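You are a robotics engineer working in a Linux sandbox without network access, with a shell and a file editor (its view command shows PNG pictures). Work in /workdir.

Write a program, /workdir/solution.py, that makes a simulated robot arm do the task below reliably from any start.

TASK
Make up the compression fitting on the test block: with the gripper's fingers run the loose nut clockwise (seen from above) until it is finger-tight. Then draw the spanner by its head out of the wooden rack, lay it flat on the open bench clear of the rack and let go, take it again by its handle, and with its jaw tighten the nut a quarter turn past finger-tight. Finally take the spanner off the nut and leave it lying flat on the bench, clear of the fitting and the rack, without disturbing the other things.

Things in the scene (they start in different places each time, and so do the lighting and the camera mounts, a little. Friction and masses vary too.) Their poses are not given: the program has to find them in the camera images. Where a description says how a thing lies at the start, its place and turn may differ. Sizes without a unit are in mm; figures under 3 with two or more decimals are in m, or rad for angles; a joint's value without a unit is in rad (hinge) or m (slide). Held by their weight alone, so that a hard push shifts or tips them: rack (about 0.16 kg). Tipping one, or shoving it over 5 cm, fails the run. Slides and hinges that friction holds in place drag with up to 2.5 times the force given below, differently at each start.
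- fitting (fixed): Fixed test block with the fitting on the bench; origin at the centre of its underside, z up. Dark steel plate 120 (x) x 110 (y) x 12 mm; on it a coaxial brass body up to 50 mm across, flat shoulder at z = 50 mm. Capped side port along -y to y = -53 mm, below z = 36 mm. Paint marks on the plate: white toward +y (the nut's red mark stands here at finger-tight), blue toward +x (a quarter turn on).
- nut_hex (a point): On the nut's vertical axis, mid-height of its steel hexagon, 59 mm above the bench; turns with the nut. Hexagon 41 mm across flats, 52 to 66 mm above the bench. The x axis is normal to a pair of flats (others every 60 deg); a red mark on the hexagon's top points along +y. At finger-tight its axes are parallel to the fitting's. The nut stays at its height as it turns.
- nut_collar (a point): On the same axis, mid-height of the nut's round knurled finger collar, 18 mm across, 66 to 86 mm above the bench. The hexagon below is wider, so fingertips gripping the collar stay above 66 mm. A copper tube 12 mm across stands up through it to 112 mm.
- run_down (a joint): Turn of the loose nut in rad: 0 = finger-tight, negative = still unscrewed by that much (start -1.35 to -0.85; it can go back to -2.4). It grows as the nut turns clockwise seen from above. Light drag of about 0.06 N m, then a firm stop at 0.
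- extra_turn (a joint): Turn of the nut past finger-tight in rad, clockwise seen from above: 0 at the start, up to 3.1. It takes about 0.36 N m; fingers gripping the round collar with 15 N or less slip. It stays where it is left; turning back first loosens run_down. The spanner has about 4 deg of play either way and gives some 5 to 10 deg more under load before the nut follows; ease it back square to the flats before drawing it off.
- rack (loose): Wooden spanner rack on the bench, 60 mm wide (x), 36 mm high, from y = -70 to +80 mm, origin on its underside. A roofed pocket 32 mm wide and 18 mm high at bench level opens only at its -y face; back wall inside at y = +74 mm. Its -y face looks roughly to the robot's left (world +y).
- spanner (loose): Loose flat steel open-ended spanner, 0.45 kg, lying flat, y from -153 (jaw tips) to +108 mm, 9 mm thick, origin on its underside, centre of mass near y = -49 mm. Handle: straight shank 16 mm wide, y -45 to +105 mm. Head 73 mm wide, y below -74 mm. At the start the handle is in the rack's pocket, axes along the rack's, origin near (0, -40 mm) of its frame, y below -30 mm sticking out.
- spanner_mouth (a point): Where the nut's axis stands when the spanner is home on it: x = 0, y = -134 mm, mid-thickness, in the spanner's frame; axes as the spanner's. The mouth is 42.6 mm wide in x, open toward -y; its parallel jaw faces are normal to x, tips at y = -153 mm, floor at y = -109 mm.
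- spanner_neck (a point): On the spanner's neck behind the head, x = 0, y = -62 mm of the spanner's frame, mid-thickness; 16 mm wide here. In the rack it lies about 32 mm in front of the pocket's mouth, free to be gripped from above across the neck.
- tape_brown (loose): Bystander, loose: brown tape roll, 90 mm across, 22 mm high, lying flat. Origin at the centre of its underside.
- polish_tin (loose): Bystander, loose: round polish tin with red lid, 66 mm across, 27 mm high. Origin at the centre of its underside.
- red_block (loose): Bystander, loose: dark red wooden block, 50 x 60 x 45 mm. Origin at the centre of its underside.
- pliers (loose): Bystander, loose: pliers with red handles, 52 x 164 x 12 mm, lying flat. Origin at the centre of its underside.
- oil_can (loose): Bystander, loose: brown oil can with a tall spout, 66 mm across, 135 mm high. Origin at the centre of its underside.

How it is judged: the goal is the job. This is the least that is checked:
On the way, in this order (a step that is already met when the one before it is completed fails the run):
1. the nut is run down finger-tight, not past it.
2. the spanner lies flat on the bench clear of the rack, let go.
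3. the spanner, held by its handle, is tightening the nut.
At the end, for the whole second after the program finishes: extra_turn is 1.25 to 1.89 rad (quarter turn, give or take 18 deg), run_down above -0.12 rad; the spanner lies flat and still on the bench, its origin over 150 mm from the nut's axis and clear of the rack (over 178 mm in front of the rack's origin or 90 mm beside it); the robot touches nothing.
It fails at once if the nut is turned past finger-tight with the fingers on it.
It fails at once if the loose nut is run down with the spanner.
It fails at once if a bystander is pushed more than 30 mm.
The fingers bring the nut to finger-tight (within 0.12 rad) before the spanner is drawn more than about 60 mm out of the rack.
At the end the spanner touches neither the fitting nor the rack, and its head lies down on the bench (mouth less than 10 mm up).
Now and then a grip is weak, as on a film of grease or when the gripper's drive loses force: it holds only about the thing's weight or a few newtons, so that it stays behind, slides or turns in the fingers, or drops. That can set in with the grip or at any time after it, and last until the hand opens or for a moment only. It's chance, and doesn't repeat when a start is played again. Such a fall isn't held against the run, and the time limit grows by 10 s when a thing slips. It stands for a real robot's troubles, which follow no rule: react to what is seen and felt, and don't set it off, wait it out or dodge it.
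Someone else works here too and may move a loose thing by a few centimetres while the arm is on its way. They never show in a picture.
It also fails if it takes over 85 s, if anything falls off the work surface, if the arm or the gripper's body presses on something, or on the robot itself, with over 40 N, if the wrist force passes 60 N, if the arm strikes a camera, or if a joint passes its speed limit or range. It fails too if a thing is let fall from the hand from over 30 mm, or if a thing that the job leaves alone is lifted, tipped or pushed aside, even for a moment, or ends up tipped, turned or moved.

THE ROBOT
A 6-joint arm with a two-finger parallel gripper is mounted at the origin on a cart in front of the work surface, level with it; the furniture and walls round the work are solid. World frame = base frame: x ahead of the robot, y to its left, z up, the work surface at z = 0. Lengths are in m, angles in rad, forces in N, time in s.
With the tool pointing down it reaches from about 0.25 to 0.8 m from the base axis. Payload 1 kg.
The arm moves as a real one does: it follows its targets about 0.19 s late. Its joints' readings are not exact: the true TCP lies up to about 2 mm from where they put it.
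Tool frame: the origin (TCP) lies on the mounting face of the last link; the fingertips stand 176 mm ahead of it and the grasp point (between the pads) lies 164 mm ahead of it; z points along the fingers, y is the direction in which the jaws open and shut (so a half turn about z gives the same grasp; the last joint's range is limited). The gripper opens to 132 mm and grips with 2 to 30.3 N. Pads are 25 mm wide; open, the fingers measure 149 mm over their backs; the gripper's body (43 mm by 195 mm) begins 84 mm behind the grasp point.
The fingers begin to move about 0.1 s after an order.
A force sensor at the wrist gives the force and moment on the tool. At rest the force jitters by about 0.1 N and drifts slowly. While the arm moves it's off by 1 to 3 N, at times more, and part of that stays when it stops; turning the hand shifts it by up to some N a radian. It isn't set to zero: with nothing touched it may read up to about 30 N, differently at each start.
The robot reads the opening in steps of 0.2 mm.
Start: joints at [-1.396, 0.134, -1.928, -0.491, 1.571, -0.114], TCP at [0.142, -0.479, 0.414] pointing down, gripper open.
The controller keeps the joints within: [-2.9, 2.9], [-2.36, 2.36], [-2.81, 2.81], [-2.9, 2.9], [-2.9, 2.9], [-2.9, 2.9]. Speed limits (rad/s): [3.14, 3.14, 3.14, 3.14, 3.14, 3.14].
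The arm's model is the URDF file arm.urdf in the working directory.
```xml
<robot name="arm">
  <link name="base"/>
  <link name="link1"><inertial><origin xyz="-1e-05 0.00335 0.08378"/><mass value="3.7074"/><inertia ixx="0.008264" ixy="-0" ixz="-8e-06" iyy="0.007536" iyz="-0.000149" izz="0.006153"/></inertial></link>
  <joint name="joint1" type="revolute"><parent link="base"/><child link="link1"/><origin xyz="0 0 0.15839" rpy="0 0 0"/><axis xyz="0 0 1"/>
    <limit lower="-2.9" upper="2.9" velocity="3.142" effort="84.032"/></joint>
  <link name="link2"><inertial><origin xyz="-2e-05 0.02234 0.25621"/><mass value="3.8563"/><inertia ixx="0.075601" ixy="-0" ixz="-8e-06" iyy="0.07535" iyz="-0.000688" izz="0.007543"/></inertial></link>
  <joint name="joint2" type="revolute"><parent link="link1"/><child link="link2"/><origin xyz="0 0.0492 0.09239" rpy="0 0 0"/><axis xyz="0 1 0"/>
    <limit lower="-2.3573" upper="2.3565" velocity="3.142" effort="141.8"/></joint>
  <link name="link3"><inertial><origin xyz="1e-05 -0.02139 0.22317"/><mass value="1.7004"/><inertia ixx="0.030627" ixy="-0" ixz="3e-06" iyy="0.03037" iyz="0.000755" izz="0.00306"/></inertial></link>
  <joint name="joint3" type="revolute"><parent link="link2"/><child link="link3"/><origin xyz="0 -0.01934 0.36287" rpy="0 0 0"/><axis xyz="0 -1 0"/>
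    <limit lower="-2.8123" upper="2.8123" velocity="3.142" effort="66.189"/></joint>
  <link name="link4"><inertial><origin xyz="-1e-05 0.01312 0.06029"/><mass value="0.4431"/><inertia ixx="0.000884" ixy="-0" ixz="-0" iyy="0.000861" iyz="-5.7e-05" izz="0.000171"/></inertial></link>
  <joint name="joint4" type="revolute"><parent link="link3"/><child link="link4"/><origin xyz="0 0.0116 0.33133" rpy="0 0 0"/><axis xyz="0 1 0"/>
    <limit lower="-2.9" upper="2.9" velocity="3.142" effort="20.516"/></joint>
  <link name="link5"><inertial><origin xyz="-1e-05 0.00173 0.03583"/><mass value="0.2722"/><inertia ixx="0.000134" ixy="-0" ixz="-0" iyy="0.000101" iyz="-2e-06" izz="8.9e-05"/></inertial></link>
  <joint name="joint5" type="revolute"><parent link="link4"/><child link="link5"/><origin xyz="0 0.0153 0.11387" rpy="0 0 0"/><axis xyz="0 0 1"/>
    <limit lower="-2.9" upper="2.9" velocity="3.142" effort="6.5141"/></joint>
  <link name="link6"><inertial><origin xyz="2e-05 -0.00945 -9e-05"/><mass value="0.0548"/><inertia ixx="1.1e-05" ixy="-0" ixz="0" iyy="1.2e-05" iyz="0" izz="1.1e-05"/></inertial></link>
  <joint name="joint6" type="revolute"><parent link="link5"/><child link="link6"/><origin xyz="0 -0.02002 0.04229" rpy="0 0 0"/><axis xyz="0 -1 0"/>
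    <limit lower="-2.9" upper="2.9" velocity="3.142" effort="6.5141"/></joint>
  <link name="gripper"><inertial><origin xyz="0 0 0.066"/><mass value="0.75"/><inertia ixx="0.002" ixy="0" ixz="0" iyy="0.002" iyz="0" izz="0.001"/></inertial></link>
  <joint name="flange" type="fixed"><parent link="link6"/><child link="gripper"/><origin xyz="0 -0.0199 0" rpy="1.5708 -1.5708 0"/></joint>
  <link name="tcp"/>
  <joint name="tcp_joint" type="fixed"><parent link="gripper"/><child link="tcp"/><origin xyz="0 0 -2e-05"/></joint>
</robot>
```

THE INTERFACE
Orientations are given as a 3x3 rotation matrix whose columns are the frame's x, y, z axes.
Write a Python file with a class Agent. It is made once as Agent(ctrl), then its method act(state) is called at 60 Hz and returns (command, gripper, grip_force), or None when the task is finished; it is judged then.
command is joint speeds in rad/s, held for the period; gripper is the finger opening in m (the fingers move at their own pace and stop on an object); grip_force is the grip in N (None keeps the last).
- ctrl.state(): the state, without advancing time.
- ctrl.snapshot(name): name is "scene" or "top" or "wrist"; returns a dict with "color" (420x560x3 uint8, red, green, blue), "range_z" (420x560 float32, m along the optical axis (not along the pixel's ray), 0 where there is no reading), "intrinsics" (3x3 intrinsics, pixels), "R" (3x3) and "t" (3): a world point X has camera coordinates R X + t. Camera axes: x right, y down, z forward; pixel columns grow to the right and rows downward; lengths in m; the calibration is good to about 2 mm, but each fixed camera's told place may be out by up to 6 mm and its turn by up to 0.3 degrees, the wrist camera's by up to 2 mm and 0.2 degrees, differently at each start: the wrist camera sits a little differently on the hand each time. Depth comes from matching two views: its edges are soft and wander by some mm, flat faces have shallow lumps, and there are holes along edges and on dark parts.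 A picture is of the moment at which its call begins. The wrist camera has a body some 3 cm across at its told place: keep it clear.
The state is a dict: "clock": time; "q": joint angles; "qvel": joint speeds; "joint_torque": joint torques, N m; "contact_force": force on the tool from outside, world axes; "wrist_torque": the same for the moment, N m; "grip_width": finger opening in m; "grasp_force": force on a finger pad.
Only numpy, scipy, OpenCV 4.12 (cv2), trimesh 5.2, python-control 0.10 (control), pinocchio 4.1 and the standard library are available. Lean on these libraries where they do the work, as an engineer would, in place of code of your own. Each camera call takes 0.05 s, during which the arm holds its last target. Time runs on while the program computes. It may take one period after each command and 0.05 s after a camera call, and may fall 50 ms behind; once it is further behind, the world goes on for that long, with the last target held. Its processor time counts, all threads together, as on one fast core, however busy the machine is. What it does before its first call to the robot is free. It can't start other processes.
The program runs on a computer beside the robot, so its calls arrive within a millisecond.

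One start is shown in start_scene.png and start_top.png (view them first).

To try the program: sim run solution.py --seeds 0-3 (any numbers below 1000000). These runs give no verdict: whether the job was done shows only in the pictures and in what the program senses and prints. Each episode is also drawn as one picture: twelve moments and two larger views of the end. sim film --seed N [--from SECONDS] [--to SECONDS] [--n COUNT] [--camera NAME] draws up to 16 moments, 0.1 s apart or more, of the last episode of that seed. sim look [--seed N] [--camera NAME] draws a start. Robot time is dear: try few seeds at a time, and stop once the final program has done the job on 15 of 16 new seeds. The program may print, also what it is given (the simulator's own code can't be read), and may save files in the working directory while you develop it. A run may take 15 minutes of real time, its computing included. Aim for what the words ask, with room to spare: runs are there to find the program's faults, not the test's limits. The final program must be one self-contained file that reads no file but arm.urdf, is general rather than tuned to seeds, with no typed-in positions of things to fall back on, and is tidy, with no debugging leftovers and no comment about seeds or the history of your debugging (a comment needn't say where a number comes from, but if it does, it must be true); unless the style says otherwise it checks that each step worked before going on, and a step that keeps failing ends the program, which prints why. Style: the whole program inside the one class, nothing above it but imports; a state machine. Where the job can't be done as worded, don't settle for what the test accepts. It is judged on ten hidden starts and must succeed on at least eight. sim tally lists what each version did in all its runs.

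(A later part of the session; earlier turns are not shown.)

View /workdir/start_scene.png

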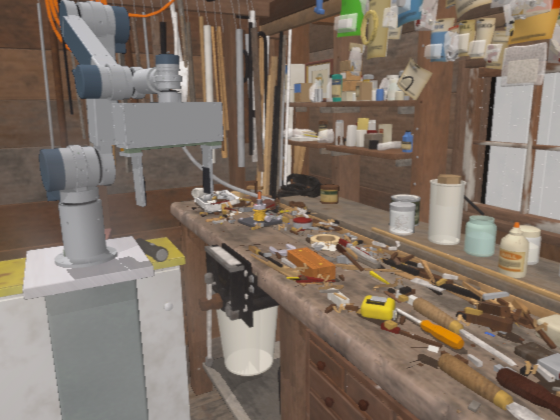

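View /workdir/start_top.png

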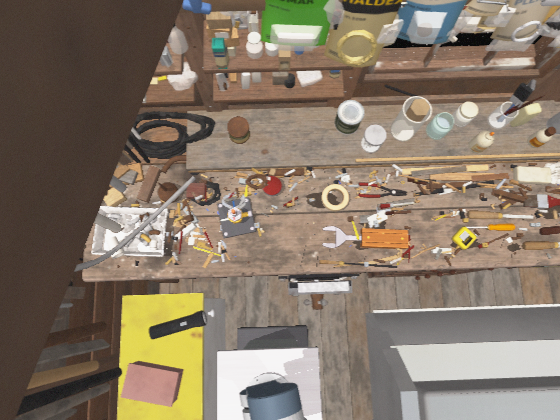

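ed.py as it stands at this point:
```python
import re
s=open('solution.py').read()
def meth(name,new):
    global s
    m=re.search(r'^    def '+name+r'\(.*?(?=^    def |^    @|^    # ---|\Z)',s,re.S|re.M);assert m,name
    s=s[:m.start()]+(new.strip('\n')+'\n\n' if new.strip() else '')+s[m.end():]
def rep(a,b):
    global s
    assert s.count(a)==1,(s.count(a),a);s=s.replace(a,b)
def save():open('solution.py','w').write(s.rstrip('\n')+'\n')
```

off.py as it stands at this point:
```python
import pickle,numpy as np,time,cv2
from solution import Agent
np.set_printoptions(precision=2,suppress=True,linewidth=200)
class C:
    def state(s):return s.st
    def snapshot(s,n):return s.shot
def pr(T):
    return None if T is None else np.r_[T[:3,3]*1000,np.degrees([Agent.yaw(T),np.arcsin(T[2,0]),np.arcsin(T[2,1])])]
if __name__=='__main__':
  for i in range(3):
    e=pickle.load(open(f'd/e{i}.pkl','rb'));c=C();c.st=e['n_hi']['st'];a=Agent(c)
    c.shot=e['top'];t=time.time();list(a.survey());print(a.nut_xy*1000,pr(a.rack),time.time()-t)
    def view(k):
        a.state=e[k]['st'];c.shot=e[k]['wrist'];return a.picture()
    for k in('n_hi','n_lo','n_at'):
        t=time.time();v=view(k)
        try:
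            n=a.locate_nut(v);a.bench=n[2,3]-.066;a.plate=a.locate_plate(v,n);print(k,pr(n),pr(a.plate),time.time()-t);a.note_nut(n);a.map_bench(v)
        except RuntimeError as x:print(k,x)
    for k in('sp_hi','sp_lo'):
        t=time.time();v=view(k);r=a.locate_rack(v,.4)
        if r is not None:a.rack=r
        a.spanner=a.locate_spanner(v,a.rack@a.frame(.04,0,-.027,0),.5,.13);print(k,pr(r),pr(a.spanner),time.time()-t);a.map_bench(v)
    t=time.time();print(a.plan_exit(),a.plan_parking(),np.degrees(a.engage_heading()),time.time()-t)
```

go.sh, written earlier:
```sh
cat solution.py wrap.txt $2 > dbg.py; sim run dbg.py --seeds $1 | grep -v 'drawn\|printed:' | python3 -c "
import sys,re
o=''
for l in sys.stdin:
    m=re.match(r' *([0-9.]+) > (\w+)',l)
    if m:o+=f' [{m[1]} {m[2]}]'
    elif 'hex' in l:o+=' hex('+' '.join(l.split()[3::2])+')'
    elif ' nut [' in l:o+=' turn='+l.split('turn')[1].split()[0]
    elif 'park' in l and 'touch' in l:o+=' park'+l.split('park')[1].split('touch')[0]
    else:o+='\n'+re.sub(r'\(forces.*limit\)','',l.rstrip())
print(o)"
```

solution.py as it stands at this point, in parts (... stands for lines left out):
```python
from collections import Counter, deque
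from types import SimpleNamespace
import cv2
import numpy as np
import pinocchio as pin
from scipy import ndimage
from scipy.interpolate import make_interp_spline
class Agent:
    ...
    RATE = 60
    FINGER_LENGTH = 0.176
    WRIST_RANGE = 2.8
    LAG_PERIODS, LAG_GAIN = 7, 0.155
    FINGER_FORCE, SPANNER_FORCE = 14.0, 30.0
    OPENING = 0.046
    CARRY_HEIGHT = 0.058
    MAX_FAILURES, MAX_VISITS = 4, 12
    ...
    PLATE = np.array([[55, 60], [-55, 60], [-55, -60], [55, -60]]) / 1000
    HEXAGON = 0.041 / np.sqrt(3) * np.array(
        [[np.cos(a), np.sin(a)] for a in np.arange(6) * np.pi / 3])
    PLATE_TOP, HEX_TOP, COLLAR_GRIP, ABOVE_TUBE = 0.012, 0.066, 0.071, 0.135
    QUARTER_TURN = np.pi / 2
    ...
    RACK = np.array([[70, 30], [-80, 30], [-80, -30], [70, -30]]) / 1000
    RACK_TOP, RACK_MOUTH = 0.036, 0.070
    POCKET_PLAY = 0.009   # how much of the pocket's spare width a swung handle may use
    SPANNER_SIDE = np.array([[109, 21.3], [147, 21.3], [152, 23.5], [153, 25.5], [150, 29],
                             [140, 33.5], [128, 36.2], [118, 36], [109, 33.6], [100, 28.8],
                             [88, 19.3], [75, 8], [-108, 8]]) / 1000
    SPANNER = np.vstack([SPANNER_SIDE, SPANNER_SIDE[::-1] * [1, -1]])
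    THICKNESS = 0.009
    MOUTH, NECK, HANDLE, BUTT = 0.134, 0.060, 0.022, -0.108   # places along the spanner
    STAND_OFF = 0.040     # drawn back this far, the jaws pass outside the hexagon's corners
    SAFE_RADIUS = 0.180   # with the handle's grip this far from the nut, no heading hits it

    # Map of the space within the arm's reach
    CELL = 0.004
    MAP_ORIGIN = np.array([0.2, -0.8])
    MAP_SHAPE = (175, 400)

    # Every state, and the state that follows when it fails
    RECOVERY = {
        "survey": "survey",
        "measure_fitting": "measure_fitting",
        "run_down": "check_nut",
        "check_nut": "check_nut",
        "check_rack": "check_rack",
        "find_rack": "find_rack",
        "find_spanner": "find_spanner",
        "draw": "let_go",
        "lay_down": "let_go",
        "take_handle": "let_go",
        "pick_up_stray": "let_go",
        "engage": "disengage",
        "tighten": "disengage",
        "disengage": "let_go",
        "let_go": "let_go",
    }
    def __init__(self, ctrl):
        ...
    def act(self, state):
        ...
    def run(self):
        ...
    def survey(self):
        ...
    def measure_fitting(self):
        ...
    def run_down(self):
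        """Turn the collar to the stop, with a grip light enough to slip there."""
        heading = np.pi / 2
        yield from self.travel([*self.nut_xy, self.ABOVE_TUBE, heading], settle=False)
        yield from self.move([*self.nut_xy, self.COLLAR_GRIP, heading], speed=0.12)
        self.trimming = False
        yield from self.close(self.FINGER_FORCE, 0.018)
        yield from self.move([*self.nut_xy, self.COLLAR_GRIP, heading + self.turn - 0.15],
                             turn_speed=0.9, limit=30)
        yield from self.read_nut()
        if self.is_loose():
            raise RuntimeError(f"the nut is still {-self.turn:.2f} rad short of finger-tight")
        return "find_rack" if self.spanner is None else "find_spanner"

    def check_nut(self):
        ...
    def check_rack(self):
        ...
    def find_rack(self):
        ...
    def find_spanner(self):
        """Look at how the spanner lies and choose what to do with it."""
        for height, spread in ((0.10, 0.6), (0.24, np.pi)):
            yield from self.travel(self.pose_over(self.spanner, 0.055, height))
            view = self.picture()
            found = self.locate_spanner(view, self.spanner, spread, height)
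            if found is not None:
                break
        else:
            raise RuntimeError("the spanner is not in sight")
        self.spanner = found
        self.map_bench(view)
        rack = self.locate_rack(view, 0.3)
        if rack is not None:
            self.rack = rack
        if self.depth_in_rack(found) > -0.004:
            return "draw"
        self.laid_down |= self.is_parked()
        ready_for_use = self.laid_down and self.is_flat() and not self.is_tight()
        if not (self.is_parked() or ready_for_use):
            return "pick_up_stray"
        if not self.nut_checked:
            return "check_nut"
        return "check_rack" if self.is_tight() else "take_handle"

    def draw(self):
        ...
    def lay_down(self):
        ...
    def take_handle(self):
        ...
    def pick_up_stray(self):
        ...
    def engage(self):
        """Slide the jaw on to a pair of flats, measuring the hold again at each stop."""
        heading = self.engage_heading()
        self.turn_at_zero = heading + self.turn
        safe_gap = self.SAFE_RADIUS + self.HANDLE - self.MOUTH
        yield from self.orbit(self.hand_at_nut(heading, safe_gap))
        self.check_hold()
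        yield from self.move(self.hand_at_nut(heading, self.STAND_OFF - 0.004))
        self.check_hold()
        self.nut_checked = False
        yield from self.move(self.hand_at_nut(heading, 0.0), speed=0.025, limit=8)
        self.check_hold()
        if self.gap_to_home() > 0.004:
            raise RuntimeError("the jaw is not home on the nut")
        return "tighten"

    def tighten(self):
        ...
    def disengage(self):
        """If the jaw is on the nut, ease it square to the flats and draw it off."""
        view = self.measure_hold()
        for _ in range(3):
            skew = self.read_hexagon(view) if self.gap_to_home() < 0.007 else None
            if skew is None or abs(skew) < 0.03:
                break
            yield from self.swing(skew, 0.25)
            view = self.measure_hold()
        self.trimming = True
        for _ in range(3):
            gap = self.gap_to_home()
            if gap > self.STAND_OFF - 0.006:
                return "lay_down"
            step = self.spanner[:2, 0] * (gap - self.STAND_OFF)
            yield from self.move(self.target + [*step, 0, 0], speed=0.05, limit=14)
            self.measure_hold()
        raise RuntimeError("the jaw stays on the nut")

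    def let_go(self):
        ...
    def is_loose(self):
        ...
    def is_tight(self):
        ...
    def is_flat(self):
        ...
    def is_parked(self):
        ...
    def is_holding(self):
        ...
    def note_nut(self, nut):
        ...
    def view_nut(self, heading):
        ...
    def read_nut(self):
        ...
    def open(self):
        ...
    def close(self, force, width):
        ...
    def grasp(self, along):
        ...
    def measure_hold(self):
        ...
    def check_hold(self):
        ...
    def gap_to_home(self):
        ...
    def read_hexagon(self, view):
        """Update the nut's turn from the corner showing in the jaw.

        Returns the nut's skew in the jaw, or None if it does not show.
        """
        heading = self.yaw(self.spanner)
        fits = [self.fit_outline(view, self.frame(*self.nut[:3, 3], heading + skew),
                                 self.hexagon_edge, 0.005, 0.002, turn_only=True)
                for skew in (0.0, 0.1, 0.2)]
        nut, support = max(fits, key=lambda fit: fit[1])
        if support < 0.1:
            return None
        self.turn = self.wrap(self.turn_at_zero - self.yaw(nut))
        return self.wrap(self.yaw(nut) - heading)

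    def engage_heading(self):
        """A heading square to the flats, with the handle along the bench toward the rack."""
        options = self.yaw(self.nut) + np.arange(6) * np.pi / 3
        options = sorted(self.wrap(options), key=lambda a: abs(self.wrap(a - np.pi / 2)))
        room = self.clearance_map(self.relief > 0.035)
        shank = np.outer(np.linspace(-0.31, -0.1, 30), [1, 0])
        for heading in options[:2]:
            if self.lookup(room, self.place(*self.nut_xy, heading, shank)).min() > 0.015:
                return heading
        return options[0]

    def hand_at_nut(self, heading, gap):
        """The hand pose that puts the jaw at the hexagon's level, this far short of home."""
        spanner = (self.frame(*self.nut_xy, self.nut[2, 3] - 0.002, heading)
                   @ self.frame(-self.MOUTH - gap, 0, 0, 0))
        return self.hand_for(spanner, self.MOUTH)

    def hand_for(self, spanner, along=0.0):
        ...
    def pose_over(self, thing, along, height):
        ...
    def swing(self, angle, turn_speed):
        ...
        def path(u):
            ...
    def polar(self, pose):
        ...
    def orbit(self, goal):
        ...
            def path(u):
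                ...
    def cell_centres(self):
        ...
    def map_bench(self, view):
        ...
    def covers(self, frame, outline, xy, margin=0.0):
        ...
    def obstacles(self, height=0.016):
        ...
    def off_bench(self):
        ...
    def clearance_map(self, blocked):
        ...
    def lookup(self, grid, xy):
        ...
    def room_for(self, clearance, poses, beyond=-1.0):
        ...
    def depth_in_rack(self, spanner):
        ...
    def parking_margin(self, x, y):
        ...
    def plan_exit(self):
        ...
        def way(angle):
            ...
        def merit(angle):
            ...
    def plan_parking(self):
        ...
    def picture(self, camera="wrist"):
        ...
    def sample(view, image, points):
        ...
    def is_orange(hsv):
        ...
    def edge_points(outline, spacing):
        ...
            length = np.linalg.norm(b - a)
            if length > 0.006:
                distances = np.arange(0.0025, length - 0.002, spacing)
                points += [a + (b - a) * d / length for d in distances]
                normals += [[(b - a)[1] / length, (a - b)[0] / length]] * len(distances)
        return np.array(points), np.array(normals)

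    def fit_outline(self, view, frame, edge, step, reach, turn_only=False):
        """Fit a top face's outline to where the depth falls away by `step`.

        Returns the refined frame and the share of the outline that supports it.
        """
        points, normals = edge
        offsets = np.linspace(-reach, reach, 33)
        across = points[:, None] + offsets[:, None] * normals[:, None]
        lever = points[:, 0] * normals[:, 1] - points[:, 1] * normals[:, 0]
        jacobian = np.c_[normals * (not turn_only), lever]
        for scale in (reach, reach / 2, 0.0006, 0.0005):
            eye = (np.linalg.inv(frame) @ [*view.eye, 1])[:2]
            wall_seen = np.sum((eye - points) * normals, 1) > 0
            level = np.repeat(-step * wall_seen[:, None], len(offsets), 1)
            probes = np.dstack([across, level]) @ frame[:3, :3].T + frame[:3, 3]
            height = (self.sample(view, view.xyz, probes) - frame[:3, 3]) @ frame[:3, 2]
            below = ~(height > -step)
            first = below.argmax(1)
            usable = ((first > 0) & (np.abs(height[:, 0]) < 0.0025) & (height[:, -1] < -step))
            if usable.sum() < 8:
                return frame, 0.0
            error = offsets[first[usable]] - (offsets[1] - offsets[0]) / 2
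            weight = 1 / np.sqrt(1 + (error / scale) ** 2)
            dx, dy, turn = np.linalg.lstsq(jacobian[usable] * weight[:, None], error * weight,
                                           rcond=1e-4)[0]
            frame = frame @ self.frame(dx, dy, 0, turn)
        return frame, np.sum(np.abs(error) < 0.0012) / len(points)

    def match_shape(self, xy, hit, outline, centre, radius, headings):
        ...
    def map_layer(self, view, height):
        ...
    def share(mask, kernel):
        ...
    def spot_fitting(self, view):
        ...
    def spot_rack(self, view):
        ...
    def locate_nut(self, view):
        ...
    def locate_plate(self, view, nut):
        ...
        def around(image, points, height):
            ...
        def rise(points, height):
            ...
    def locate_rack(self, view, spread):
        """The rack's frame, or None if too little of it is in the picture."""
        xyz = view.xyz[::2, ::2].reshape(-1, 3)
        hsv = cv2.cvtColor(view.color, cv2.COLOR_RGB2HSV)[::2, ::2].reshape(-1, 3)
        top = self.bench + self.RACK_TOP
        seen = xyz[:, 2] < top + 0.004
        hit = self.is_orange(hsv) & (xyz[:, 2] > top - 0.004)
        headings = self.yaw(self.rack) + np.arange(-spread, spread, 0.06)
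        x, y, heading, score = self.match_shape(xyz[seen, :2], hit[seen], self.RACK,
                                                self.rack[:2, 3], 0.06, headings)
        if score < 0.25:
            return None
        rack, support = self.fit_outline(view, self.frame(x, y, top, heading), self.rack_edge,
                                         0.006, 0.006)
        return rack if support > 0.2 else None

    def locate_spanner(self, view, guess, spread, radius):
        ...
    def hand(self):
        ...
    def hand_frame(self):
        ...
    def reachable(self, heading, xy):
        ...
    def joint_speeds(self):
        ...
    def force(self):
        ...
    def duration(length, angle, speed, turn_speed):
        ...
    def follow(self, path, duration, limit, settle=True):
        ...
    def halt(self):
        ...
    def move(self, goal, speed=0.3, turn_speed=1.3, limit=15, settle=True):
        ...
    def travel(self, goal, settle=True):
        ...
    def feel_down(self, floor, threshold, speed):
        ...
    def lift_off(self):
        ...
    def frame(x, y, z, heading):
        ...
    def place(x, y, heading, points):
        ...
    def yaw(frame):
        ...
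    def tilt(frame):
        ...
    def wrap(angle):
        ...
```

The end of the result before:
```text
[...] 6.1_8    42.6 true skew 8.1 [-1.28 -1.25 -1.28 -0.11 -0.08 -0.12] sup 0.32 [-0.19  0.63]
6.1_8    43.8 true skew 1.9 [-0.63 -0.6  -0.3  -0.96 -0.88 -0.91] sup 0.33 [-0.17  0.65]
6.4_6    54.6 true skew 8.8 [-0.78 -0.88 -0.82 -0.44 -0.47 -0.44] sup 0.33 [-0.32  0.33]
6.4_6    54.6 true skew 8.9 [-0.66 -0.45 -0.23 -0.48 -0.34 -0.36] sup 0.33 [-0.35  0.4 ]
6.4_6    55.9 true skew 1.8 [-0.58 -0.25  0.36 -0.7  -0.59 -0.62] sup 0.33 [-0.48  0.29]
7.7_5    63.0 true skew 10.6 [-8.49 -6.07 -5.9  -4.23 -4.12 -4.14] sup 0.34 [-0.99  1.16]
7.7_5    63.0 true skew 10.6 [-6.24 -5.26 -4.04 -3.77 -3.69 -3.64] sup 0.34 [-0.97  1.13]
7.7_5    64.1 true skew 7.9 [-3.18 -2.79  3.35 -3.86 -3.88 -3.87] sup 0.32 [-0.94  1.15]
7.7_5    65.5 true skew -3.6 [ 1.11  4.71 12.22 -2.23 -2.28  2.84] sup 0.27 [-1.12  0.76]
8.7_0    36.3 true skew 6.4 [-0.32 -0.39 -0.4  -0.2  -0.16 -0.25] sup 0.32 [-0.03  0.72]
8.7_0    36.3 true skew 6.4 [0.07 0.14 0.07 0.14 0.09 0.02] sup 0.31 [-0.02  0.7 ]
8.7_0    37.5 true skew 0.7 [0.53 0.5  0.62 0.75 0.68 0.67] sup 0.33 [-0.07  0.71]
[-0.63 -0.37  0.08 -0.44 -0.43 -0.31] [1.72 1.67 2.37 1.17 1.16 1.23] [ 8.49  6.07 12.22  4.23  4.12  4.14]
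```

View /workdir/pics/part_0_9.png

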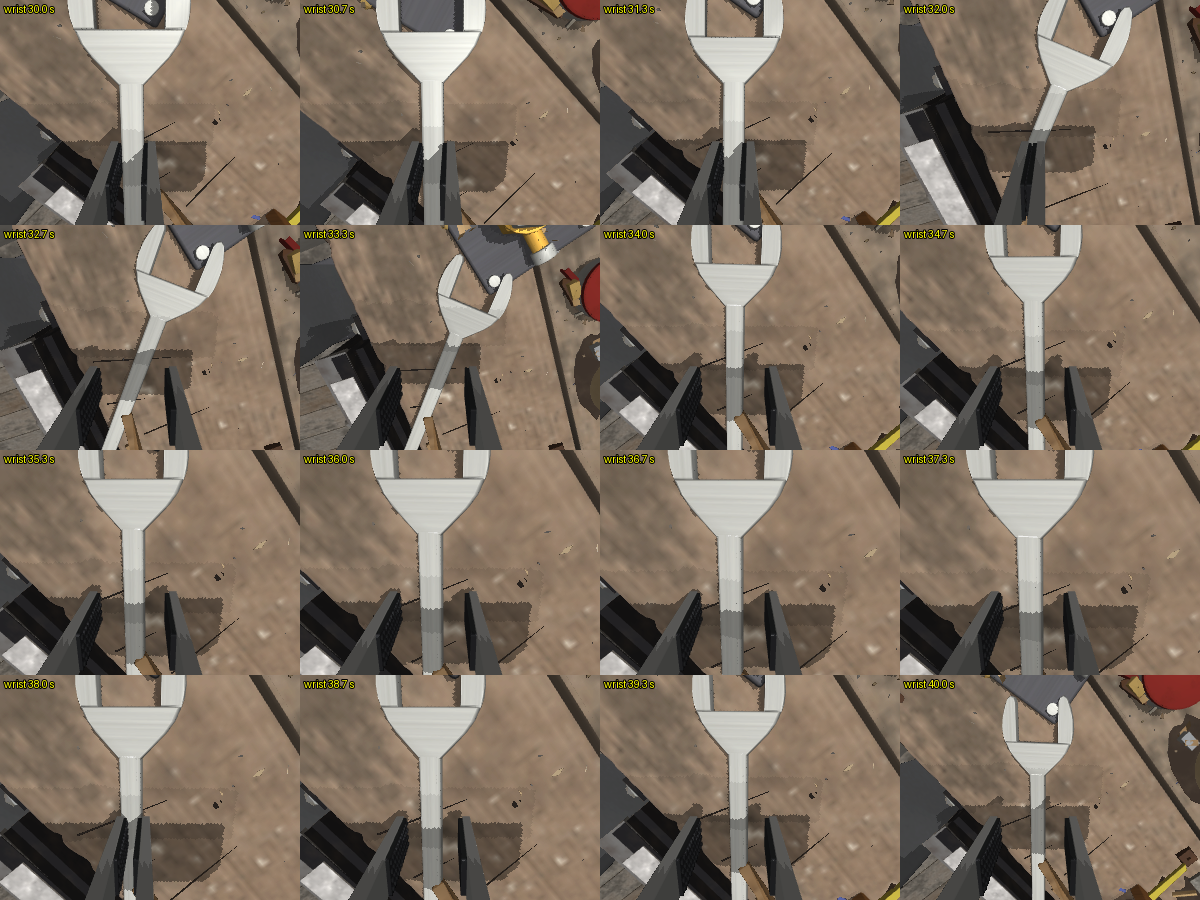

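```bash
cd /workdir; cat > e5.py <<'E'
from ed import *
rep('''        fits = [self.fit_outline(view, self.frame(*self.nut[:3, 3], heading + skew),
                                 self.hexagon_edge, 0.005, 0.002, turn_only=True)
                for skew in (0.0, 0.1, 0.2)]
        nut, support = max(fits, key=lambda fit: fit[1])
        if support < 0.1:
''','''        guess = self.frame(*self.nut[:3, 3], heading + 0.06)
        nut, support = self.fit_outline(view, guess, self.hexagon_edge, 0.005, 0.002)
        if support < 0.2:
''')
rep("step, reach, turn_only=False):","step, reach):")
rep("np.c_[normals * (not turn_only), lever]","np.c_[normals, lever]")
meth('engage_heading','''
    def engage_heading(self):
        """A heading square to the flats, with the handle as far back over the bench as fits.

        The swing takes the handle toward the bench's edge, where a drop could lose it.
        """
        furthest = np.radians(127)
        best = furthest - (furthest - self.yaw(self.nut)) % (np.pi / 3)
        bulky = ndimage.binary_opening(self.relief > 0.035, np.ones((7, 7)))
        shank = self.place(*self.nut_xy, best, np.outer(np.linspace(-0.31, -0.1, 30), [1, 0]))
        is_free = self.lookup(self.clearance_map(bulky), shank).min() > 0.012
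        return best if is_free else best - np.pi / 3
''')
rep('''        for _ in range(3):
            gap = self.gap_to_home()
            if gap > self.STAND_OFF - 0.006:
                return "lay_down"
            step = self.spanner[:2, 0] * (gap - self.STAND_OFF)
            yield from self.move(self.target + [*step, 0, 0], speed=0.05, limit=14)
            self.measure_hold()
''','''        for _ in range(4):
            gap = self.gap_to_home()
            drooping = self.spanner[2, 0] < -0.07 and gap > self.STAND_OFF - 0.01
            wanted = self.DROOP_STAND_OFF if drooping else self.STAND_OFF
            if gap > wanted - 0.006:
                return "lay_down"
            step = self.spanner[:2, 0] * (gap - wanted)
            balance = (self.spanner @ [self.BALANCE, 0, 0, 1])[:2] + step
            if drooping and self.lookup(self.clearance_map(self.off_bench()), balance[None]) < 0.02:
                return "let_go"
            yield from self.move(self.target + [*step, 0, 0], speed=0.06, limit=14)
            self.measure_hold()
''')
rep("    MOUTH, NECK, HANDLE, BUTT = 0.134, 0.060, 0.022, -0.108   # places along the spanner\n",
    "    MOUTH, NECK, BALANCE, HANDLE, BUTT = 0.134, 0.060, 0.049, 0.022, -0.108   # along it\n")
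rep('''    STAND_OFF = 0.040     # drawn back this far, the jaws pass outside the hexagon's corners
    SAFE_RADIUS = 0.180   # with''','''    STAND_OFF = 0.040         # drawn back this far, the jaws pass outside the hexagon's corners
    DROOP_STAND_OFF = 0.105   # and this far, outside the plate's corners too
    SAFE_RADIUS = 0.180       # with''')
save()
E
python3 e5.py; cat > rk.py <<'E'
import pickle,glob,numpy as np
from off import *
for f in sorted(glob.glob('L/*.pkl')):
    d=pickle.load(open(f,'rb'));P=d['pics'];c=C();c.st=P[0]['st'];a=Agent(c);ref=None;a.relief=d['relief']
    fo=a.fit_outline;sup=[]
    def g(*x):r=fo(*x);sup.append(r[1]);return r
    a.fit_outline=g;o=''
    for p in P:
        if p['name'] in('find_rack','find_spanner'):
            a.__dict__.update(p['mem']);a.state=p['st'];c.shot=p['shot'];r=a.locate_rack(a.picture(),.4)
            if ref is None:ref=r;h=np.degrees(a.engage_heading())
            if r is not None:o+=' | %.2f %s'%(sup[-1],(pr(r)-pr(ref))[[0,1,3]].round(1))
    print(f[2:-4],'x %.2f heading %.0f'%(a.nut_xy[0],h),o)
E
python3 rk.py
```

```text
0.4_5 x 0.52 heading 104  | 0.54 [0. 0. 0.] | 0.34 [ 0.1 -0.6 -0.4]
1.1_3 x 0.52 heading 124  | 0.59 [0. 0. 0.] | 0.34 [ 0.1 -0.1  0. ]
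1.5_5 x 0.55 heading 88  | 0.59 [0. 0. 0.] | 0.34 [ 0.8 -0.5 -0.1]
10.4_3 x 0.58 heading 71  | 0.60 [0. 0. 0.] | 0.34 [-0.2 -0.5 -0.5]
14.8_0 x 0.56 heading 65  | 0.62 [0. 0. 0.] | 0.33 [ 0.2 -1.2  0.3]
17.3_5 x 0.53 heading 113  | 0.57 [0. 0. 0.] | 0.33 [ 0.5  0.  -0.1]
2.4_2 x 0.54 heading 70  | 0.52 [0. 0. 0.] | 0.36 [ 0.3 -0.3 -0.3]
2.9_7 x 0.56 heading 108  | 0.54 [0. 0. 0.] | 0.35 [ 0.1 -0.5 -0.4] | 0.50 [ 0.1 -0.  -0.2]
3.4_4 x 0.53 heading 126  | 0.56 [0. 0. 0.] | 0.35 [ 0.1 -0.3 -0.5]
3.7_12 x 0.58 heading 67  | 0.58 [0. 0. 0.] | 0.37 [ 0.1 -0.7 -0.3]
4.5_13 x 0.56 heading 93  | 0.57 [0. 0. 0.] | 0.36 [ 0.  -0.6  0. ]
4.8_2 x 0.62 heading 69  | 0.55 [0. 0. 0.] | 0.34 [ 0.7 -0.1  0.5]
6.1_8 x 0.52 heading 117  | 0.55 [0. 0. 0.] | 0.24 [ 0.4  6.8 -0.8]
6.4_6 x 0.58 heading 78  | 0.59 [0. 0. 0.] | 0.35 [ 0.5 -0.2 -0.3]
7.7_5 x 0.57 heading 105  | 0.56 [0. 0. 0.] | 0.36 [ 0.5 -0.4 -0.1]
8.7_0 x 0.57 heading 94  | 0.60 [0. 0. 0.] | 0.36 [ 0.1 -0.6 -0.3]
```

```bash
cd /workdir; cat > e6.py <<'E'
from ed import *
rep('''        if rack is not None:
            self.rack = rack
''','''        if rack is not None and np.linalg.norm(rack[:2, 3] - self.rack[:2, 3]) > 0.012:
            self.rack = rack   # this partial view is only good for noticing a real move
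''')
rep("return rack if support > 0.2 else None","return rack if support > 0.28 else None")
save()
E
python3 e6.py; sed -i "1s/.*/SC={'17.3_5':('disengage',0.3,2.0,1),'6.1_8':('engage',2.0,3.2,1),'7.7_5':('tighten',0.3,3.5,1)}/" inj.txt; bash go.sh 0,9,11 inj.txt; awk 'length>100' solution.py
```

```text

seed 0: ran (56.82 s, 0.1 s of it while the program computed)
  peaks : {'wrist_N': 15.29, 'joint_speed': 0.78}
    tag 17.3_5 [0.0 survey] [0.0 measure_fitting] turn=-53.1 [4.2 run_down] turn=0.0 [9.9 find_rack] [11.4 find_spanner] [12.5 draw] [19.1 lay_down] park [ 0.592 -0.264  1.979]  [21.6 let_go] [22.5 find_spanner] [23.7 take_handle]
    28.5 s, take_handle: the spanner has slipped: 0 mm along, 5 deg off level [28.5 let_go] [30.1 find_spanner] [31.3 take_handle] [36.1 engage] [39.9 tighten] hex(6.7 91.7) [43.6 disengage] hex(7.6 90.9)
    43.9 WEAK disengage 2.0
    44.6 s, disengage: the spanner has dropped [44.6 let_go] [45.0 find_spanner]
    46.0   sp None
    47.2   sp None
    47.2 s, find_spanner: the spanner is not in sight [47.2 find_spanner]
    48.6   sp None
    50.0   sp None
    50.0 s, find_spanner: the spanner is not in sight [50.0 find_spanner]
    51.3   sp None
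    52.7   sp None
    52.7 s, find_spanner: the spanner is not in sight [52.7 find_spanner]
    54.0   sp None
    55.4   sp None
    55.4 s, find_spanner: the spanner is not in sight
    Stopping: find_spanner keeps failing.
    end 55.3667 spanner [404.8, -47.4, 66.5, 16.9, -0.9, -0.0] rack [479.8, -385.3, 36.2, 93.4, 0.0, 0.0] margin -0.015
seed 9: ran (58.95 s)
  peaks : {'wrist_N': 21.71, 'joint_speed': 0.78}
    tag 7.7_5 [0.0 survey] [0.0 measure_fitting] turn=-77.8 [4.4 run_down] turn=0.3 [10.7 find_rack] [12.2 find_spanner] [13.3 draw] [19.8 lay_down] park [ 0.464 -0.152  1.666]  [20.6 let_go] [21.6 find_spanner] [23.0 take_handle] [27.8 engage] [32.2 tighten]
    32.5 WEAK tighten 3.5 hex(6.8 90.6) [36.0 disengage] hex(6.4 91.0) hex(1.9 90.7) hex(0.1 90.6) [39.0 let_go] [43.2 find_spanner] [44.6 pick_up_stray] [49.2 disengage] [49.2 lay_down] park [ 0.576 -0.24   1.928]  [52.8 let_go] [54.1 find_spanner] [55.5 check_nut] turn=89.5 [57.0 check_rack]
    Done: the nut is 89 deg past finger-tight and the spanner lies clear.
    end 57.5 spanner [575.3, -240.2, 9.7, 110.5, 0.0, 0.2] rack [467.7, -358.3, 36.7, 95.5, 0.0, 0.0] margin 0.028
seed 11: ran (66.95 s)
  peaks : {'wrist_N': 21.41, 'joint_speed': 0.78}
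    tag 6.1_8 [0.0 survey] [0.0 measure_fitting] turn=-58.7 [4.2 run_down] turn=-0.7 [10.1 find_rack] [11.7 find_spanner] [12.8 draw] [19.0 lay_down] park [ 0.472 -0.192  1.778]  [20.1 let_go] [20.9 find_spanner] [22.2 take_handle] [26.9 engage]
    28.9 WEAK engage 3.2
    29.6 s, engage: the spanner has slipped: 1 mm along, 18 deg off level [29.6 disengage]
    31.5 s, disengage: the spanner has dropped [31.5 let_go] [31.9 find_spanner] [32.7 pick_up_stray] [37.0 disengage] [37.7 lay_down] park [ 0.52  -0.176  2.215]  [40.0 let_go] [41.4 find_spanner] [42.8 take_handle] [47.3 engage] [51.5 tighten] hex(8.0 90.6) [55.3 disengage] hex(7.9 90.7) hex(-0.1 91.4) [57.6 lay_down] park [ 0.52  -0.176  2.215]  [60.7 let_go] [61.9 find_spanner] [63.3 check_nut] turn=90.5 [65.0 check_rack]
    Done: the nut is 91 deg past finger-tight and the spanner lies clear.
    end 65.5 spanner [520.5, -176.6, 7.7, 126.5, -0.1, 0.3] rack [481.4, -404.6, 34.6, 86.9, 0.0, 0.0] margin 0.051
3 run
```

```bash
cd /workdir; sed -n '285,560p' solution.py; python3 - <<'E'
import re
s=open('/workdir/solution.py').read()
for n in set(re.findall(r'def (\w+)',s))|set(re.findall(r'\b[A-Z_]{4,}\b',s)):
    if len(re.findall(r'\b'+n+r'\b',s))<2:print('once:',n)
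E
```

```bash
cd /workdir; sim run solution.py --seeds 100-107
```

```text
        self.check_hold()
        return "engage"

    def pick_up_stray(self):
        """Fetch the spanner from wherever it has fallen or been pushed."""
        yield from self.grasp(self.HANDLE)
        return "disengage"

    def engage(self):
        """Slide the jaw on to a pair of flats, measuring the hold again at each stop."""
        heading = self.engage_heading()
        self.turn_at_zero = heading + self.turn
        safe_gap = self.SAFE_RADIUS + self.HANDLE - self.MOUTH
        yield from self.orbit(self.hand_at_nut(heading, safe_gap))
        self.check_hold()
        yield from self.move(self.hand_at_nut(heading, self.STAND_OFF - 0.004))
        self.check_hold()
        self.nut_checked = False
        yield from self.move(self.hand_at_nut(heading, 0.0), speed=0.025, limit=8)
        self.check_hold()
        if self.gap_to_home() > 0.004:
            raise RuntimeError("the jaw is not home on the nut")
        return "tighten"

    def tighten(self):
        """Swing the handle round the nut until the hexagon is seen to be a quarter turn on."""
        self.trimming = False
        for lost_motion in (0.16, 0.02, 0.02):
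            yield from self.swing(self.turn - self.QUARTER_TURN - lost_motion, 0.55)
            view = self.measure_hold()
            if self.gap_to_home() > 0.007 or self.read_hexagon(view) is None:
                raise RuntimeError("the jaw is working off the nut")
            if self.turn > self.QUARTER_TURN - 0.08:
                return "disengage"
            if abs(self.yaw(self.in_hand)) > 0.15:
                raise RuntimeError("the spanner has turned in the fingers")
        raise RuntimeError("the nut does not follow the spanner")

    def disengage(self):
        """If the jaw is on the nut, ease it square to the flats and draw it off."""
        view = self.measure_hold()
        for _ in range(3):
            skew = self.read_hexagon(view) if self.gap_to_home() < 0.007 else None
            if skew is None or abs(skew) < 0.03:
                break
            yield from self.swing(skew, 0.25)
            view = self.measure_hold()
        self.trimming = True
        for _ in range(4):
            gap = self.gap_to_home()
            drooping = self.spanner[2, 0] < -0.07 and gap > self.STAND_OFF - 0.01
            wanted = self.DROOP_STAND_OFF if drooping else self.STAND_OFF
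            if gap > wanted - 0.006:
                return "lay_down"
            step = self.spanner[:2, 0] * (gap - wanted)
            balance = (self.spanner @ [self.BALANCE, 0, 0, 1])[:2] + step
            if drooping and self.lookup(self.clearance_map(self.off_bench()), balance[None]) < 0.02:
                return "let_go"
            yield from self.move(self.target + [*step, 0, 0], speed=0.06, limit=14)
            self.measure_hold()
        raise RuntimeError("the jaw stays on the nut")

    def let_go(self):
        """Open the hand, but only once the spanner has been set down."""
        if self.is_holding():
            self.spanner = self.hand_frame() @ self.in_hand
            yield from self.feel_down(self.bench + self.touch_offset + 0.001, 9, 0.014)
        yield from self.open()
        return "find_spanner"

    # ------------------------------------------------------------------ handling

    def is_loose(self):
        return self.turn < -0.07

    def is_tight(self):
        return self.turn > self.QUARTER_TURN - 0.2

    def is_flat(self):
        return (self.tilt(self.spanner) < 0.02
                and self.spanner[2, 3] - self.bench < self.THICKNESS + 0.003)

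    def is_parked(self):
        outline = self.spanner_edge[0] @ self.spanner[:2, :2].T + self.spanner[:2, 3]
        return (self.is_flat() and self.parking_margin(*self.spanner[:2, 3]) > 0.003
                and not self.covers(self.plate, self.PLATE, outline, 0.002).any()
                and not self.covers(self.rack, self.RACK, outline, 0.002).any())

    def is_holding(self):
        return self.in_hand is not None and self.state["grip_width"] > 0.008

    def note_nut(self, nut):
        self.nut, self.nut_xy = nut, nut[:2, 3].copy()
        self.turn = self.wrap(self.yaw(self.plate) - self.yaw(nut))

    def view_nut(self, heading):
        """A picture from almost straight above the nut."""
        stand = self.frame(*self.nut_xy, 0, heading) @ [-0.060, 0.010, 0, 1]
        yield from self.travel([*stand[:2], self.ABOVE_TUBE, heading])
        return self.picture()

    def read_nut(self):
        """Read the nut's turn off its red mark."""
        yield from self.open()
        view = yield from self.view_nut(np.pi / 2)
        self.note_nut(self.locate_nut(view))
        self.map_bench(view)
        self.nut_checked = True

    def open(self):
        self.in_hand = None
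        self.opening = self.OPENING
        for _ in range(self.RATE):
            if self.state["grip_width"] > self.OPENING - 0.004:
                self.trimming = True
                return
            yield
        raise RuntimeError("the fingers do not open")

    def close(self, force, width):
        self.opening, self.grip_force = 0.0, force
        widths = deque([np.inf], 6)
        for period in range(self.RATE):
            yield
            widths.append(self.state["grip_width"])
            if period > 14 and np.ptp(widths) < 0.0003:
                break
        if abs(widths[-1] - width) > 0.004:
            raise RuntimeError(f"the fingers closed to {widths[-1] * 1000:.0f} mm")

    def grasp(self, along):
        """Close on the shank this far from its origin, looking again on the way down."""
        point = np.array([along, 0, 0, 1])
        for clearance in (0.035, 0.007):
            top = (self.spanner @ point)[2] + self.touch_offset
            yield from self.move(self.pose_over(self.spanner, along, top + clearance))
            found = self.locate_spanner(self.picture(), self.spanner, 0.4, 0.06)
            if found is None or np.linalg.norm((found - self.spanner) @ point) > 0.005:
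                raise RuntimeError("the spanner has moved")
            self.spanner = found
        underside = (self.spanner @ point)[2] - self.THICKNESS
        yield from self.move(self.pose_over(self.spanner, along, underside + 0.005), settle=False)
        touched = yield from self.feel_down(underside - 0.006, 3, 0.008)
        if touched:
            if self.hand()[2] > underside + 0.0055:
                raise RuntimeError("the fingertips have landed on something")
            if self.is_flat():
                self.touch_offset = self.hand()[2] - underside
            yield from self.lift_off()
        self.trimming = False
        yield from self.close(self.SPANNER_FORCE, 0.016)
        self.trimming = True
        self.in_hand = np.linalg.inv(self.hand_frame()) @ self.spanner
        self.measure_hold()
        if abs(self.in_hand[0, 3] + along) > 0.008:
            raise RuntimeError("the grip is in the wrong place")

    def measure_hold(self):
        """Measure where the spanner sits in the hand; returns the picture."""
        if not self.is_holding():
            raise RuntimeError("the hand is empty")
        view = self.picture()
        self.spanner = view.hand @ self.in_hand
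        found = self.locate_spanner(view, self.spanner, 0.35, 0.05)
        if found is None:
            raise RuntimeError("the spanner is not seen in the hand")
        self.spanner, self.in_hand = found, np.linalg.inv(view.hand) @ found
        return view

    def check_hold(self):
        """A fault if the spanner has slid, turned or drooped since it was last measured."""
        before = self.in_hand
        self.measure_hold()
        slid = abs(self.in_hand[0, 3] - before[0, 3])
        if slid > 0.005 or abs(self.yaw(self.in_hand)) > 0.05 or self.tilt(self.spanner) > 0.045:
            raise RuntimeError(f"the spanner has slipped: {slid * 1000:.0f} mm along, "
                               f"{np.degrees(self.tilt(self.spanner)):.0f} deg off level")

    def gap_to_home(self):
        """How far the jaw is short of home on the nut; infinite if it points elsewhere."""
        along, aside = (self.nut_xy - self.spanner[:2, 3]) @ self.spanner[:2, :2]
        return along - self.MOUTH if abs(aside) < 0.02 and along > 0.1 else np.inf

    def read_hexagon(self, view):
        """Update the nut's turn from the corner showing in the jaw.

        Returns the nut's skew in the jaw, or None if it does not show.
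        """
        heading = self.yaw(self.spanner)
        guess = self.frame(*self.nut[:3, 3], heading + 0.06)
        nut, support = self.fit_outline(view, guess, self.hexagon_edge, 0.005, 0.002)
        if support < 0.2:
            return None
        self.turn = self.wrap(self.turn_at_zero - self.yaw(nut))
        return self.wrap(self.yaw(nut) - heading)

    def engage_heading(self):
        """A heading square to the flats, with the handle as far back over the bench as fits.

        The swing takes the handle toward the bench's edge, where a drop could lose it.
        """
        furthest = np.radians(127)
        best = furthest - (furthest - self.yaw(self.nut)) % (np.pi / 3)
        bulky = ndimage.binary_opening(self.relief > 0.035, np.ones((7, 7)))
        shank = self.place(*self.nut_xy, best, np.outer(np.linspace(-0.31, -0.1, 30), [1, 0]))
        is_free = self.lookup(self.clearance_map(bulky), shank).min() > 0.012
        return best if is_free else best - np.pi / 3

    def hand_at_nut(self, heading, gap):
        """The hand pose that puts the jaw at the hexagon's level, this far short of home."""
        spanner = (self.frame(*self.nut_xy, self.nut[2, 3] - 0.002, heading)
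                   @ self.frame(-self.MOUTH - gap, 0, 0, 0))
        return self.hand_for(spanner, self.MOUTH)

    def hand_for(self, spanner, along=0.0):
        """The hand pose that takes the held spanner to a frame, exactly at one point of it."""
        heading = self.reachable(self.yaw(spanner) - self.yaw(self.in_hand), spanner[:2, 3])
        point = np.array([along, 0, 0, 1])
        offset = self.frame(0, 0, 0, heading) @ self.in_hand @ point
        return np.r_[(spanner @ point - offset)[:3], heading]

    def pose_over(self, thing, along, height):
        xy = (thing @ [along, 0, 0, 1])[:2]
        return np.r_[xy, height, self.reachable(self.yaw(thing), xy)]

    def swing(self, angle, turn_speed):
        """Turn the hand about the nut's axis."""
        start = self.target.copy()

        def path(u):
            xy = self.place(*self.nut_xy, angle * u, start[:2] - self.nut_xy)
            return np.r_[xy, start[2], start[3] + angle * u]

        yield from self.follow(path, 0.35 + abs(angle) / turn_speed, 25)

    def polar(self, pose):
        """A hand pose as radius and bearing about the nut, height and heading off the axis."""
        to_nut = self.nut_xy - pose[:2]
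        bearing = pose[3] + self.wrap(np.arctan2(to_nut[1], to_nut[0]) - pose[3])
        return np.array([np.linalg.norm(to_nut), bearing, pose[2], pose[3] - bearing])

    def orbit(self, goal):
        """Lift the spanner and carry it to a hand pose, keeping its distance from the nut."""
        if abs(goal[2] - self.target[2]) > 0.005:
            yield from self.move([*self.target[:2], goal[2], self.target[3]], speed=0.12,
                                 limit=20, settle=False)
        start, end = self.polar(self.target), self.polar(goal)
        safe = self.SAFE_RADIUS + self.HANDLE + self.in_hand[0, 3]
        legs = [(start, end, 1)]
        if start[0] < safe - 0.01:
            gate = np.array([safe, end[1], start[2], start[3]])
            legs = [(start, gate, 3), (gate, end, 1)]
        for a, b, power in legs:
            def path(u):
                radius, bearing, z, offset = a + (b - a) * [u ** power, u, u, u]
                return np.r_[self.place(*self.nut_xy, bearing, np.array([-radius, 0])),
                             z, bearing + offset]

            length = np.hypot(b[0] - a[0], max(a[0], b[0]) * (b[1] - a[1]))
            angle = abs(path(1)[3] - path(0)[3])
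            yield from self.follow(path, self.duration(length, angle, 0.18, 0.9), 12,
                                   settle=b is end)

    # ------------------------------------------------------------------ planning

    def cell_centres(self):
        return self.MAP_ORIGIN + self.CELL * np.dstack(np.indices(self.MAP_SHAPE))

    def map_bench(self, view):
        """Enter what a wrist picture shows in the height map, bar the fingers and the spanner."""
        fingers = np.uint8(view.xyz[..., 2] > view.hand[2, 3] - 0.005)
        fingers = cv2.dilate(fingers, np.ones((13, 13), np.uint8)) > 0
        usable = ~fingers & (view.xyz[..., 2] > -0.02)
        xyz = view.xyz[::2, ::2][usable[::2, ::2]]
        height = xyz[:, 2] - self.bench
        if self.spanner is not None:
once: TM_CCORR
once: __init__
once: LOCAL_WORLD_ALIGNED
once: INTER_LINEAR
once: act
```

```text
seed 100: ran (47.7 s)
  peaks (forces smoothed over 0.04 s; joint_speed as a share of its limit): {'wrist_N': 16.18, 'joint_speed': 0.77}
  printed:
    Done: the nut is 92 deg past finger-tight and the spanner lies clear.
seed 101: ran (78.08 s, 0.05 s of it while the program computed)
  peaks (forces smoothed over 0.04 s; joint_speed as a share of its limit): {'wrist_N': 18.67, 'joint_speed': 0.78}
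  printed:
    30.0 s, engage: the spanner has slipped: 11 mm along, 1 deg off level
    42.3 s, engage: the spanner has slipped: 7 mm along, 1 deg off level
    52.5 s, engage: the spanner has dropped
    52.5 s, disengage: the hand is empty
    Done: the nut is 91 deg past finger-tight and the spanner lies clear.
seed 102: ran (47.48 s)
  peaks (forces smoothed over 0.04 s; joint_speed as a share of its limit): {'wrist_N': 19.65, 'joint_speed': 0.78}
  printed:
    Done: the nut is 92 deg past finger-tight and the spanner lies clear.
seed 103: ran (55.61 s, 0.12 s of it while the program computed)
  peaks (forces smoothed over 0.04 s; joint_speed as a share of its limit): {'wrist_N': 22.68, 'joint_speed': 0.8}
  printed:
    28.9 s, take_handle: the spanner has slipped: 0 mm along, 4 deg off level
    Done: the nut is 92 deg past finger-tight and the spanner lies clear.
seed 104: ran (47.02 s)
  peaks (forces smoothed over 0.04 s; joint_speed as a share of its limit): {'wrist_N': 23.09, 'joint_speed': 0.78}
  printed:
    Done: the nut is 94 deg past finger-tight and the spanner lies clear.
seed 105: ran (46.62 s)
  peaks (forces smoothed over 0.04 s; joint_speed as a share of its limit): {'wrist_N': 17.48, 'joint_speed': 0.79}
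  printed:
    Done: the nut is 89 deg past finger-tight and the spanner lies clear.
seed 106: ran (46.35 s)
  peaks (forces smoothed over 0.04 s; joint_speed as a share of its limit): {'wrist_N': 20.36, 'joint_speed': 0.78}
  printed:
    Done: the nut is 93 deg past finger-tight and the spanner lies clear.
seed 107: ran (46.45 s)
  peaks (forces smoothed over 0.04 s; joint_speed as a share of its limit): {'wrist_N': 20.05, 'joint_speed': 0.78}
  printed:
    Done: the nut is 92 deg past finger-tight and the spanner lies clear.
seed 100 drawn, picture: /workdir/pics/film_69_100.png
seed 101 drawn, picture: /workdir/pics/film_69_101.png
seed 102 drawn, picture: /workdir/pics/film_69_102.png
seed 103 drawn, picture: /workdir/pics/film_69_103.png
seed 104 drawn, picture: /workdir/pics/film_69_104.png
seed 105 drawn, picture: /workdir/pics/film_69_105.png
seed 106 drawn, picture: /workdir/pics/film_69_106.png
seed 107 drawn, picture: /workdir/pics/film_69_107.png
8 run
```

```bash
cd /workdir; sim film --seed 101 --from 27 --to 33 --n 16 --camera wrist; sed -i 's/^VERBOSE=False/VERBOSE=True/' wrap.txt; bash go.sh 101 | cut -c1-200 | sed -n '1,60p'
```

```text
picture: /workdir/pics/part_1_101.png

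seed 101: ran (71.15 s)
  peaks : {'wrist_N': 17.87, 'joint_speed': 0.78}
    tag 4.9_11 [0.0 survey] [0.0 measure_fitting] turn=-64.3 [4.6 run_down] turn=-0.9 [10.5 find_rack] [12.2 find_spanner]
    13.3   sp [482.3, -363.7, 8.8, 89.4, -0.1, -0.1] [13.3 draw]
    14.2   sp [482.7, -363.5, 9.3, 89.6, -0.3, 0.2]
    14.9   sp [482.7, -363.4, 9.2, 89.6, -0.2, -0.0]
    17.2   sp [483.8, -363.3, 9.4, 89.7, -0.3, 0.0] ('hand', [-59.0, -0.7, 5.8, 0.2, -0.3, 0.0])
    19.6   sp [488.6, -215.9, 13.0, 89.1, -0.0, 0.1] ('hand', [-58.9, -1.0, 5.5, 0.3, -0.0, 0.1]) [19.6 lay_down] park [ 0.496 -0.184  1.554]  [20.4 let_go] [21.4 find_spanner]
    22.8   sp [496.0, -184.7, 8.7, 88.8, -0.2, 0.0] [22.8 take_handle]
    23.9   sp [495.7, -184.8, 8.9, 88.8, -0.2, 0.1]
    24.6   sp [495.7, -184.7, 9.0, 88.7, -0.2, 0.1]
    26.9   sp [495.0, -184.4, 9.0, 88.8, -0.2, -0.0] ('hand', [-22.2, -0.7, 5.5, 0.1, -0.2, -0.0])
    27.5   sp [497.0, -185.6, 22.8, 88.9, -1.0, -0.4] ('hand', [-22.3, -0.9, 5.8, 0.2, -1.0, -0.4]) [27.5 engage]
    29.2   sp [607.7, -126.4, 65.1, 97.1, -0.9, -0.1] ('hand', [-22.3, -1.2, 5.7, 0.4, -0.9, -0.1])
    30.0   sp [604.9, -101.5, 66.3, 97.1, -1.0, -0.7] ('hand', [-29.5, -1.1, 5.9, 0.4, -1.0, -0.7])
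    30.0 s, engage: the spanner has slipped: 7 mm along, 1 deg off level [30.0 disengage]
    30.0   sp [605.2, -103.5, 66.3, 97.1, -1.0, -0.4] ('hand', [-31.6, -1.1, 6.0, 0.4, -1.0, -0.4]) [30.0 lay_down] park [ 0.496 -0.184  1.554]  [32.4 let_go] [33.6 find_spanner]
    34.9   sp [497.4, -176.1, 8.7, 88.7, -0.2, 0.3] [34.9 take_handle]
    36.0   sp [497.1, -176.1, 8.8, 88.6, -0.2, 0.2]
    36.7   sp [497.2, -176.1, 8.9, 88.7, -0.2, 0.1]
    39.0   sp [497.3, -175.8, 9.0, 88.9, -0.2, -0.0] ('hand', [-22.7, -0.6, 5.5, 0.1, -0.2, -0.0])
    39.7   sp [498.1, -176.2, 22.0, 89.1, -0.9, -0.1] ('hand', [-22.7, -0.9, 5.7, 0.3, -0.9, -0.1]) [39.7 engage]
    41.4   sp [608.0, -125.9, 65.0, 97.1, -0.9, -0.1] ('hand', [-22.7, -1.1, 5.6, 0.4, -0.9, -0.1])
    42.2   sp [605.2, -100.1, 66.2, 97.2, -0.9, -0.5] ('hand', [-28.5, -1.2, 5.8, 0.5, -0.9, -0.5])
    42.2 s, engage: the spanner has slipped: 6 mm along, 1 deg off level [42.2 disengage]
    42.2   sp [605.0, -100.9, 66.2, 97.0, -0.9, -0.2] ('hand', [-29.2, -0.9, 5.8, 0.3, -0.9, -0.2]) [42.2 lay_down] park [ 0.496 -0.184  1.554]  [44.5 let_go] [45.7 find_spanner]
    47.1   sp [497.7, -178.9, 8.7, 88.8, -0.2, 0.5] [47.1 take_handle]
    48.2   sp [497.3, -179.2, 8.8, 88.8, -0.2, 0.3]
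    48.9   sp [497.4, -178.9, 8.9, 88.9, -0.2, 0.1]
    51.2   sp [497.3, -178.6, 9.0, 89.0, -0.2, 0.1] ('hand', [-21.7, -0.7, 5.6, 0.2, -0.2, 0.1])
    51.9   sp [498.4, -178.4, 22.1, 89.2, -0.9, -0.2] ('hand', [-21.7, -0.9, 5.8, 0.3, -0.9, -0.2]) [51.9 engage]
    53.5   sp [607.8, -126.6, 65.1, 97.1, -0.9, 0.0] ('hand', [-21.8, -1.2, 5.8, 0.4, -0.9, 0.0])
    54.3   sp [604.0, -94.4, 66.2, 97.1, -0.9, -0.2] ('hand', [-21.7, -1.0, 5.8, 0.4, -0.9, -0.2])
    56.0   sp [599.7, -58.8, 65.7, 97.2, -0.9, -0.0] ('hand', [-21.7, -1.2, 5.8, 0.6, -0.9, -0.0]) [56.0 tighten]
    59.8   sp [449.0, 79.7, 67.7, -1.8, -1.6, -0.4] ('hand', [-22.1, -1.6, 6.1, 1.6, -1.6, -0.4]) hex(6.5 91.5) [59.8 disengage]
    59.8   sp [449.5, 79.6, 67.7, -1.8, -1.6, 0.2] ('hand', [-21.6, -1.7, 6.1, 1.6, -1.6, 0.2]) hex(7.2 90.8)
    61.0   sp [449.6, 65.1, 66.3, 4.6, -1.0, -0.0] ('hand', [-21.7, -1.4, 5.8, 0.8, -1.0, -0.0]) hex(1.0 90.6)
    62.0   sp [410.3, 61.0, 66.0, 4.6, -1.1, -0.4] ('hand', [-21.6, -1.4, 5.9, 0.8, -1.1, -0.4]) [62.0 lay_down] park [ 0.472 -0.184  1.554]  [64.9 let_go] [66.2 find_spanner]
    67.5   sp [473.4, -185.0, 8.7, 88.7, -0.2, 0.0] [67.5 check_nut] turn=90.4 [69.2 check_rack]
    Done: the nut is 90 deg past finger-tight and the spanner lies clear.
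    end 69.7 spanner [473.4, -185.0, 8.7, 88.7, -0.2, 0.0] rack [485.2, -405.2, 35.6, 89.0, 0.0, 0.0] margin 0.042
1 run
```

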